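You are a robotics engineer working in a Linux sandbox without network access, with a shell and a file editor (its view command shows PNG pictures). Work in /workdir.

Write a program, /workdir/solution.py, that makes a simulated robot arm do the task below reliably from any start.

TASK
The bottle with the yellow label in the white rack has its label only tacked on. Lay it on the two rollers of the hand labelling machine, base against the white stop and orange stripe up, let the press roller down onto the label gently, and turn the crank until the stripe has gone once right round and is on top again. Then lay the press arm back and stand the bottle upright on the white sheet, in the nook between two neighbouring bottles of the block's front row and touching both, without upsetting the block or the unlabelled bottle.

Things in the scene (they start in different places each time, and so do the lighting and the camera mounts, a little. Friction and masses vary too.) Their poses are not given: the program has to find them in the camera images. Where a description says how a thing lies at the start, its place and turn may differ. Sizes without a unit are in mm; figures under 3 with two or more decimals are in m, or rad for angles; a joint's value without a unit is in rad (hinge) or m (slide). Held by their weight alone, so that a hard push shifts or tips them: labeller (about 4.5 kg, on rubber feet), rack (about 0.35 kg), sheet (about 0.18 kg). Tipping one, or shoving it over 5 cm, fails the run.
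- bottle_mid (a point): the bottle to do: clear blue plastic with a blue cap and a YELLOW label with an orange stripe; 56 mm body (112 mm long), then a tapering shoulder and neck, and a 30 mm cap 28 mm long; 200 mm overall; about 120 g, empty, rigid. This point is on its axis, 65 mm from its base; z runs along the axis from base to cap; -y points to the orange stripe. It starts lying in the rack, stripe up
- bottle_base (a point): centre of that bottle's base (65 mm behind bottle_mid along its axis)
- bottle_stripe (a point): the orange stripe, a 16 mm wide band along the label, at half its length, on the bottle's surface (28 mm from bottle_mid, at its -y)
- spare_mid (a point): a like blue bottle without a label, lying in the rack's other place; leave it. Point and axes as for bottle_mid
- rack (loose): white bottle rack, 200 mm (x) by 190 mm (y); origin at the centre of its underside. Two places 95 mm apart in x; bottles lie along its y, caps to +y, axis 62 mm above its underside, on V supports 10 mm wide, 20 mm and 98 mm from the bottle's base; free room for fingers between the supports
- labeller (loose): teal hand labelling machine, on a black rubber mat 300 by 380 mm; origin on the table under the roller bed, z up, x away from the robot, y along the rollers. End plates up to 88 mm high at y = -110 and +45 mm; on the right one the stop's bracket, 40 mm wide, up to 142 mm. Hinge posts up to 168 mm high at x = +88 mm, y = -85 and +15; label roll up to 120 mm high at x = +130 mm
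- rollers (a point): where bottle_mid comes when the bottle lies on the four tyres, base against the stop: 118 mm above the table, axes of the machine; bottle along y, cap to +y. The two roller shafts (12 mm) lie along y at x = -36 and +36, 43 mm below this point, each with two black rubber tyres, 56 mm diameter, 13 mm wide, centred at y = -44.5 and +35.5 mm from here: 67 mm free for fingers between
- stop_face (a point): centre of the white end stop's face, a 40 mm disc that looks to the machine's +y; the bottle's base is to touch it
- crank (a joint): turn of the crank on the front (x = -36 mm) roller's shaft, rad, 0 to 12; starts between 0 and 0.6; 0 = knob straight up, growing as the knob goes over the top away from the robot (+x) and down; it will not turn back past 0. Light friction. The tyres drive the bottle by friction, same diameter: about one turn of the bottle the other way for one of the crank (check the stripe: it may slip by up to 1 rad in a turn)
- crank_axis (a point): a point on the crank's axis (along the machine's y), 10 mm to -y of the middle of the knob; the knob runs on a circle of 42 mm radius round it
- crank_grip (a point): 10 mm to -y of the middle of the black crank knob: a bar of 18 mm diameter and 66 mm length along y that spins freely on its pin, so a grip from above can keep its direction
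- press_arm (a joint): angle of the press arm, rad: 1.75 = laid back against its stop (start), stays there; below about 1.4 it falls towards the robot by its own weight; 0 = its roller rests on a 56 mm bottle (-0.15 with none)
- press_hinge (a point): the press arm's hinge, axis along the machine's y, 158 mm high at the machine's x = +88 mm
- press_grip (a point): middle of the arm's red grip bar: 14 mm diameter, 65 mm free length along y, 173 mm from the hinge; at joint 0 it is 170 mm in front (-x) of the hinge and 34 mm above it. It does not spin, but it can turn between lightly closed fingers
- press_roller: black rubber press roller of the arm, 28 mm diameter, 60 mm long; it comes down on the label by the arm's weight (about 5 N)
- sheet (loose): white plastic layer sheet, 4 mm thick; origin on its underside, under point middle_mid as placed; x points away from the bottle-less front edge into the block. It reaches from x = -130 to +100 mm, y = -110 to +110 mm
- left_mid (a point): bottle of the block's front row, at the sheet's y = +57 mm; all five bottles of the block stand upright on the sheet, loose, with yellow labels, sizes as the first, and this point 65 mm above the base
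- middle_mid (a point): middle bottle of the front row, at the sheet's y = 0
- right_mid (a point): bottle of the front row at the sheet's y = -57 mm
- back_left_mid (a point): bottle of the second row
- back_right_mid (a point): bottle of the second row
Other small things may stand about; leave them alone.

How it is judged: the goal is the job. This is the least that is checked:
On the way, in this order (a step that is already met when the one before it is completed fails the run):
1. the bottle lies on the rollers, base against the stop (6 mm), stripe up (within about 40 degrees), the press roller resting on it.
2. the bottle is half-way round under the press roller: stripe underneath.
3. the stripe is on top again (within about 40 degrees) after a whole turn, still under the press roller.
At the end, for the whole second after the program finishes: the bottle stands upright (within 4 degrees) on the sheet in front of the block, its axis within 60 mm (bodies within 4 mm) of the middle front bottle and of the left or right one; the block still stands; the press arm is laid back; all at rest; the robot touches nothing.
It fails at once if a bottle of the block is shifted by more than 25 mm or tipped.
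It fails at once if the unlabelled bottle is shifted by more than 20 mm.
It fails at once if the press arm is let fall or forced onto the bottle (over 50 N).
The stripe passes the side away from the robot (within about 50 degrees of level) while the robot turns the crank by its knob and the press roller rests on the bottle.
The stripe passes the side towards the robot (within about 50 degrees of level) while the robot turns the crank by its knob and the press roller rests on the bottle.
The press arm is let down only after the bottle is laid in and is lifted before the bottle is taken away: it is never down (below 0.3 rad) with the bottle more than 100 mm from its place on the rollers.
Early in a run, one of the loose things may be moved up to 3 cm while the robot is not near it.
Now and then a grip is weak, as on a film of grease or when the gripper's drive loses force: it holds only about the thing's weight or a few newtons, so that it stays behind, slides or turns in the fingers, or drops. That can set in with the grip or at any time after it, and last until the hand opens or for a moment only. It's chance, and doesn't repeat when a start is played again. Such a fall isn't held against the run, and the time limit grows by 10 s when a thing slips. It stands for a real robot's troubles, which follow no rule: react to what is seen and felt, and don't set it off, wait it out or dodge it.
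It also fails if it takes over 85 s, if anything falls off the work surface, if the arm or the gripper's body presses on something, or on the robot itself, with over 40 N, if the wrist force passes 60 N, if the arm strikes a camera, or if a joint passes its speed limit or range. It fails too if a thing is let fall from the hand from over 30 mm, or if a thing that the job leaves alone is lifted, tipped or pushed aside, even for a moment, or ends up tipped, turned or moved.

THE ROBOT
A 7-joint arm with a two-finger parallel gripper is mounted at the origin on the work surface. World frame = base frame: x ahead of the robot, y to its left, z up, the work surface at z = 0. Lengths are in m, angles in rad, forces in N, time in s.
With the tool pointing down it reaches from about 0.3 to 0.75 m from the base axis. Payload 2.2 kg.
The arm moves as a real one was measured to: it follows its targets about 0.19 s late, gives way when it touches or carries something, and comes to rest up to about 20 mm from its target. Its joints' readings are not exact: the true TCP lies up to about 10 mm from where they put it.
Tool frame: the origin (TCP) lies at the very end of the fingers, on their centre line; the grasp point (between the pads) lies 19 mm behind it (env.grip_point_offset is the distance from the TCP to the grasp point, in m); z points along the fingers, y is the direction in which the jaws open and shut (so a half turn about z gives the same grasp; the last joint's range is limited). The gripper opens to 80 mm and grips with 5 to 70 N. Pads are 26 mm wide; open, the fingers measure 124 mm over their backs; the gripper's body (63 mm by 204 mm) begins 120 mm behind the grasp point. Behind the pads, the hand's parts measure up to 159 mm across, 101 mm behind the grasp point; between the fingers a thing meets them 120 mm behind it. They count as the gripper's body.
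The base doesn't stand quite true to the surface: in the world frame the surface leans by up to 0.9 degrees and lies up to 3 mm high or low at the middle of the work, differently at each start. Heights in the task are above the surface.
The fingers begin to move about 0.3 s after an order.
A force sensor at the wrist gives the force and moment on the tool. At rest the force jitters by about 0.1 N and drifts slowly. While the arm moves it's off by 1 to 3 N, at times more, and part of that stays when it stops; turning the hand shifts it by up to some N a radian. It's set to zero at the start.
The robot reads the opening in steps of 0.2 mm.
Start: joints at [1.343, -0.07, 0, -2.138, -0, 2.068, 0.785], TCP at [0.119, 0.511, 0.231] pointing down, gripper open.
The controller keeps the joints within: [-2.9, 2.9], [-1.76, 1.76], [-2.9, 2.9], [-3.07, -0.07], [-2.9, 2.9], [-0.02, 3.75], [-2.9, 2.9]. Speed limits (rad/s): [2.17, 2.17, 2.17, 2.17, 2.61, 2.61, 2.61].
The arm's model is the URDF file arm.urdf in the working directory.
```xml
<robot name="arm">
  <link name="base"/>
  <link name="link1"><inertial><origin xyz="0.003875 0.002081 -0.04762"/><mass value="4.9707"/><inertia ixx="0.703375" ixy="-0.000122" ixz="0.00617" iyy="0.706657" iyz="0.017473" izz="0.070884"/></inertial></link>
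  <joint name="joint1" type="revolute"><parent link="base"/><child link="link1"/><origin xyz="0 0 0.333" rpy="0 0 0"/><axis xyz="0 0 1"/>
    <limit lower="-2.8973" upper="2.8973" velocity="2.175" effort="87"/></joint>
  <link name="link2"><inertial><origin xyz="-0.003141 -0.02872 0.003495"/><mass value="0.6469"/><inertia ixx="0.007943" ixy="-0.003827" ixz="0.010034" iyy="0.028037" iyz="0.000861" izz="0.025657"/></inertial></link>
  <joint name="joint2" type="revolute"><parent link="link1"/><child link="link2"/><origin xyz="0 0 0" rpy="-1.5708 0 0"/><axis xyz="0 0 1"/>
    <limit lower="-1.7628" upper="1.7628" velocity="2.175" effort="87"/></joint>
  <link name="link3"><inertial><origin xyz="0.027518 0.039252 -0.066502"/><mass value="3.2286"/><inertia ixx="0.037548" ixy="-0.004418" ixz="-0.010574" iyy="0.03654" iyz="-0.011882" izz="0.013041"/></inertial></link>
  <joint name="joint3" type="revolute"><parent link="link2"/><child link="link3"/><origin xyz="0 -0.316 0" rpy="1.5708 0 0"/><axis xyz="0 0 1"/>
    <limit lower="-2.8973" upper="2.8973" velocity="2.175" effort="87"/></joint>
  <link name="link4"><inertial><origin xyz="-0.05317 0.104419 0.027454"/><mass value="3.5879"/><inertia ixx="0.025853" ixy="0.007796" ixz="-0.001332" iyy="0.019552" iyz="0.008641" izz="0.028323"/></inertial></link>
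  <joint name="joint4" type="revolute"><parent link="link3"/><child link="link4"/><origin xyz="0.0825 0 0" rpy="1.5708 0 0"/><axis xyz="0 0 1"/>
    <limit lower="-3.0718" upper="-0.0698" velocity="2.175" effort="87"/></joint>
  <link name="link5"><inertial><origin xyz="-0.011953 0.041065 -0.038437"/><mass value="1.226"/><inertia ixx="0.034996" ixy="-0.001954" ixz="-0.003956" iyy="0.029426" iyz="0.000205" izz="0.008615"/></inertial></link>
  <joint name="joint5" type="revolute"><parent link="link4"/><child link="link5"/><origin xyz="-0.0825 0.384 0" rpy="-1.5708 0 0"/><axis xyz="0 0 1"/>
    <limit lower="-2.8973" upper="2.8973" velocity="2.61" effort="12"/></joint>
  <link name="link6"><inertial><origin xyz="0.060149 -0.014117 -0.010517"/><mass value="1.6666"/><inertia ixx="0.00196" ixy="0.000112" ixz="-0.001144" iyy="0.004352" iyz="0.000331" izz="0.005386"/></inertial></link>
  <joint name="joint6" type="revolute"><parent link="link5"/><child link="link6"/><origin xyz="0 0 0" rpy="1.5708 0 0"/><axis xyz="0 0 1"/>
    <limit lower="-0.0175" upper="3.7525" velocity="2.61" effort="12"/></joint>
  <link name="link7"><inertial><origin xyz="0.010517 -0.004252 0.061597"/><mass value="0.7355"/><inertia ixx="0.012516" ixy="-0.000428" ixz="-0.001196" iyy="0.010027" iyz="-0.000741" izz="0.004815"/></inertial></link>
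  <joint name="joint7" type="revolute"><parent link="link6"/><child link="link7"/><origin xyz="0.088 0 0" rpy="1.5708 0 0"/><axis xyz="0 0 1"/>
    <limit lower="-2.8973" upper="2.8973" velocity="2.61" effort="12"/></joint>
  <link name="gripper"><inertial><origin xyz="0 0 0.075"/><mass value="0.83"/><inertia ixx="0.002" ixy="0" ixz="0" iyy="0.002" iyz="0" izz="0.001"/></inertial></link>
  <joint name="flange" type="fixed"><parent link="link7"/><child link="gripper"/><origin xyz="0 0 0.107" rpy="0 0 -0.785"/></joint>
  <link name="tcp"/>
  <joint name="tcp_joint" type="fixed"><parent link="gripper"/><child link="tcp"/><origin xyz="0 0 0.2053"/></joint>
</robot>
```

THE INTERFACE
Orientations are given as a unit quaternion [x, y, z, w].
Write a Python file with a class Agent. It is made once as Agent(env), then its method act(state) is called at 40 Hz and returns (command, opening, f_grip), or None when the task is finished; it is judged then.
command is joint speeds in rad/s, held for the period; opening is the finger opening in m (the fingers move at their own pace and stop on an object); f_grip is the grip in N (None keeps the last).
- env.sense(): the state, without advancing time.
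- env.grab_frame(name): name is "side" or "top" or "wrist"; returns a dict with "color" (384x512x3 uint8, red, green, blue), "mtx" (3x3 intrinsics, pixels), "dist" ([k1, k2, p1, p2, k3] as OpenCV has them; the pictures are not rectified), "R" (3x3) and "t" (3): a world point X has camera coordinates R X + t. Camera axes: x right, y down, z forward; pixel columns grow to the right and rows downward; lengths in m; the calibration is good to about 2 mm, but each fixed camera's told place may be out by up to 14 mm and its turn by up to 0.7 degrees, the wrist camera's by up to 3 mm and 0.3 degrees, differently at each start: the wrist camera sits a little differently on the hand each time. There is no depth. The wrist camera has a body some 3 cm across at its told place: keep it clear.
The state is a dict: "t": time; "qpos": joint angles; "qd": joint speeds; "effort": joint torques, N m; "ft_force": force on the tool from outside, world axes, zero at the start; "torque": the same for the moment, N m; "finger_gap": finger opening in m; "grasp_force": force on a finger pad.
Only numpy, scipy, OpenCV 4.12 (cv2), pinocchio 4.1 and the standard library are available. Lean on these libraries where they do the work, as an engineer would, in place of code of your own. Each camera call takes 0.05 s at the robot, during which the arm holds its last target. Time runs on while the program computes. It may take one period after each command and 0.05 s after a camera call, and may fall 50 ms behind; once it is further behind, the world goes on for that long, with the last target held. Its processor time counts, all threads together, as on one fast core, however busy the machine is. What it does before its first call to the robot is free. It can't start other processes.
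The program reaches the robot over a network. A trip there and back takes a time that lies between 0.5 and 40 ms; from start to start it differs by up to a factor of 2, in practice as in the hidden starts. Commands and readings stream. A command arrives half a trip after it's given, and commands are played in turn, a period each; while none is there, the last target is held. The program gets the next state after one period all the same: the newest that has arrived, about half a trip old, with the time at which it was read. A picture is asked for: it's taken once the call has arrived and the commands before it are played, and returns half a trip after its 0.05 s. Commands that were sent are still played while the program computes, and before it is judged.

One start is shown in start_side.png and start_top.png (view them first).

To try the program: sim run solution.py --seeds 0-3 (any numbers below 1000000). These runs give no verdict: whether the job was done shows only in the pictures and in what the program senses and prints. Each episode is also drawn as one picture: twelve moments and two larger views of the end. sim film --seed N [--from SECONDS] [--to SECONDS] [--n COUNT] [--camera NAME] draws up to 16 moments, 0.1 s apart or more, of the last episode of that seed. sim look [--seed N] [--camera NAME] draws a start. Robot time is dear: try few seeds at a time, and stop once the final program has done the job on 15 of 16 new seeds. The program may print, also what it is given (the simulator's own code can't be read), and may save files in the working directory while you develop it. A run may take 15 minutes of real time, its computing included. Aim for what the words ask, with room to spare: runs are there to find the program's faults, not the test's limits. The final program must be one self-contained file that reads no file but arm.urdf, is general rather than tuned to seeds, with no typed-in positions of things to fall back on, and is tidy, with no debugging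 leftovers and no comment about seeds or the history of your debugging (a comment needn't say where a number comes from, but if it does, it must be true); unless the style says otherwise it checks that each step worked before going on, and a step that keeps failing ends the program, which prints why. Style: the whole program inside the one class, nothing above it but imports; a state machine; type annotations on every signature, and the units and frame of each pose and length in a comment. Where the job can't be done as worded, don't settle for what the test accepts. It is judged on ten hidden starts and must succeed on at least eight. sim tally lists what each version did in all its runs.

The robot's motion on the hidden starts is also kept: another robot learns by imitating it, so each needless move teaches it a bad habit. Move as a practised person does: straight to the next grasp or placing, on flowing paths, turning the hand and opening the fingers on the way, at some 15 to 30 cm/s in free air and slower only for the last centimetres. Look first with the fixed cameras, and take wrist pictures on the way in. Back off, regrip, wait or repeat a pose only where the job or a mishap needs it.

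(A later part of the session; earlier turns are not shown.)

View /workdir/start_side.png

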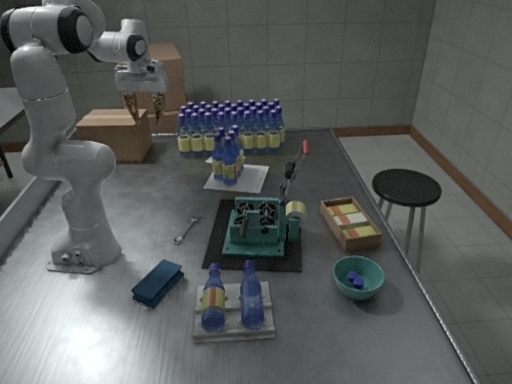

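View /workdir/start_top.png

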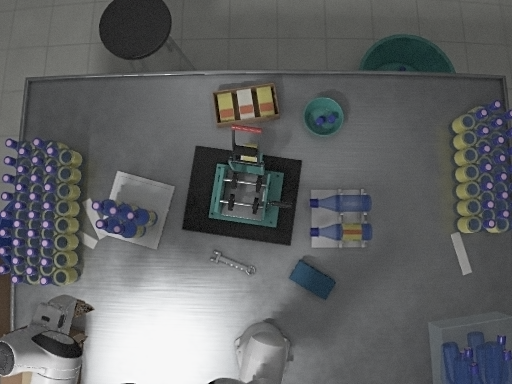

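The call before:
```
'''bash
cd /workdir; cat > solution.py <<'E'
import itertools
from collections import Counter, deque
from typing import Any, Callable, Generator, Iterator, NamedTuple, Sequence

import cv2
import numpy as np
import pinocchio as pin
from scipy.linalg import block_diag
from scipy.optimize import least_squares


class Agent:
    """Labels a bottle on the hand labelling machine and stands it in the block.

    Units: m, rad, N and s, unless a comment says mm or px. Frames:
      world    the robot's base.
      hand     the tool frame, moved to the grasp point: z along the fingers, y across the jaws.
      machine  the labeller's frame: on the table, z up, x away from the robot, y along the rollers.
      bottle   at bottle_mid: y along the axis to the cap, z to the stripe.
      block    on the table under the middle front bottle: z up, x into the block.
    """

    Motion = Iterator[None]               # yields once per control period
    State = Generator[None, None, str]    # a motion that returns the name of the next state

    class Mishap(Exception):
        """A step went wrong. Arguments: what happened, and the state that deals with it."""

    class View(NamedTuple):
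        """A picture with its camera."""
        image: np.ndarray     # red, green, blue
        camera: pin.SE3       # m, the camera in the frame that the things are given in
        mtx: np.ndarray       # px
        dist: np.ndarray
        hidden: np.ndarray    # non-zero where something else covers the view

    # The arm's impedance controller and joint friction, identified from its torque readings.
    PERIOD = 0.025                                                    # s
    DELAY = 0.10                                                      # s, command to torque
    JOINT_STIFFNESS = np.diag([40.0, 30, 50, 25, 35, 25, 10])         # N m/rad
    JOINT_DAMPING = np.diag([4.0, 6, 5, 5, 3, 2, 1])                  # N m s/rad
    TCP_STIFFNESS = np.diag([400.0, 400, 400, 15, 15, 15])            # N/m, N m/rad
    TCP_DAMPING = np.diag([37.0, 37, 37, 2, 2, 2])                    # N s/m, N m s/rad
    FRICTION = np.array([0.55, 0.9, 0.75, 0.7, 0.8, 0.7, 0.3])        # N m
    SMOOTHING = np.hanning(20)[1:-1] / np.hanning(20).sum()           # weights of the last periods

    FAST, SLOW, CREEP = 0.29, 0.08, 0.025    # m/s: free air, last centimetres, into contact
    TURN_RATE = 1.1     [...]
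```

View /workdir/pics/a.png

```text
 0  | 0.516  0.007   -8 ( 32ms) | 0.472  0.431  148 ( 13ms) | 0.460 -0.445   10 ( 23ms) [0.44, 1.0, 0.57] [-0.125  0.362] [ 0.008 -0.456]
 1  | 0.486  0.110    3 ( 27ms) | 0.271  0.683   91 (  8ms) | 0.541 -0.312  -10 ( 25ms) [0.63, 1.0, 0.53] [-0.125  0.583] [ 0.032 -0.424]
 2  | 0.553  0.039   -5 ( 29ms) | 0.316  0.730 -151 (  8ms) | 0.459 -0.441  -30 ( 24ms) [0.52, 1.0, 0.53] [-0.323  0.617] [-0.051 -0.486]
Traceback (most recent call last):
  File "/workdir/dev/t_survey.py", line 21, in <module>
    M=np.linalg.inv(L[i]['machine']);B=(M@L[i]['block']@np.c_[Agent.BLOCK,np.zeros(5),np.ones(5)].T).T;k=B[:,1].argmin()
                    ~~~~^^^^^^^^^^^
KeyError: 'machine'
```

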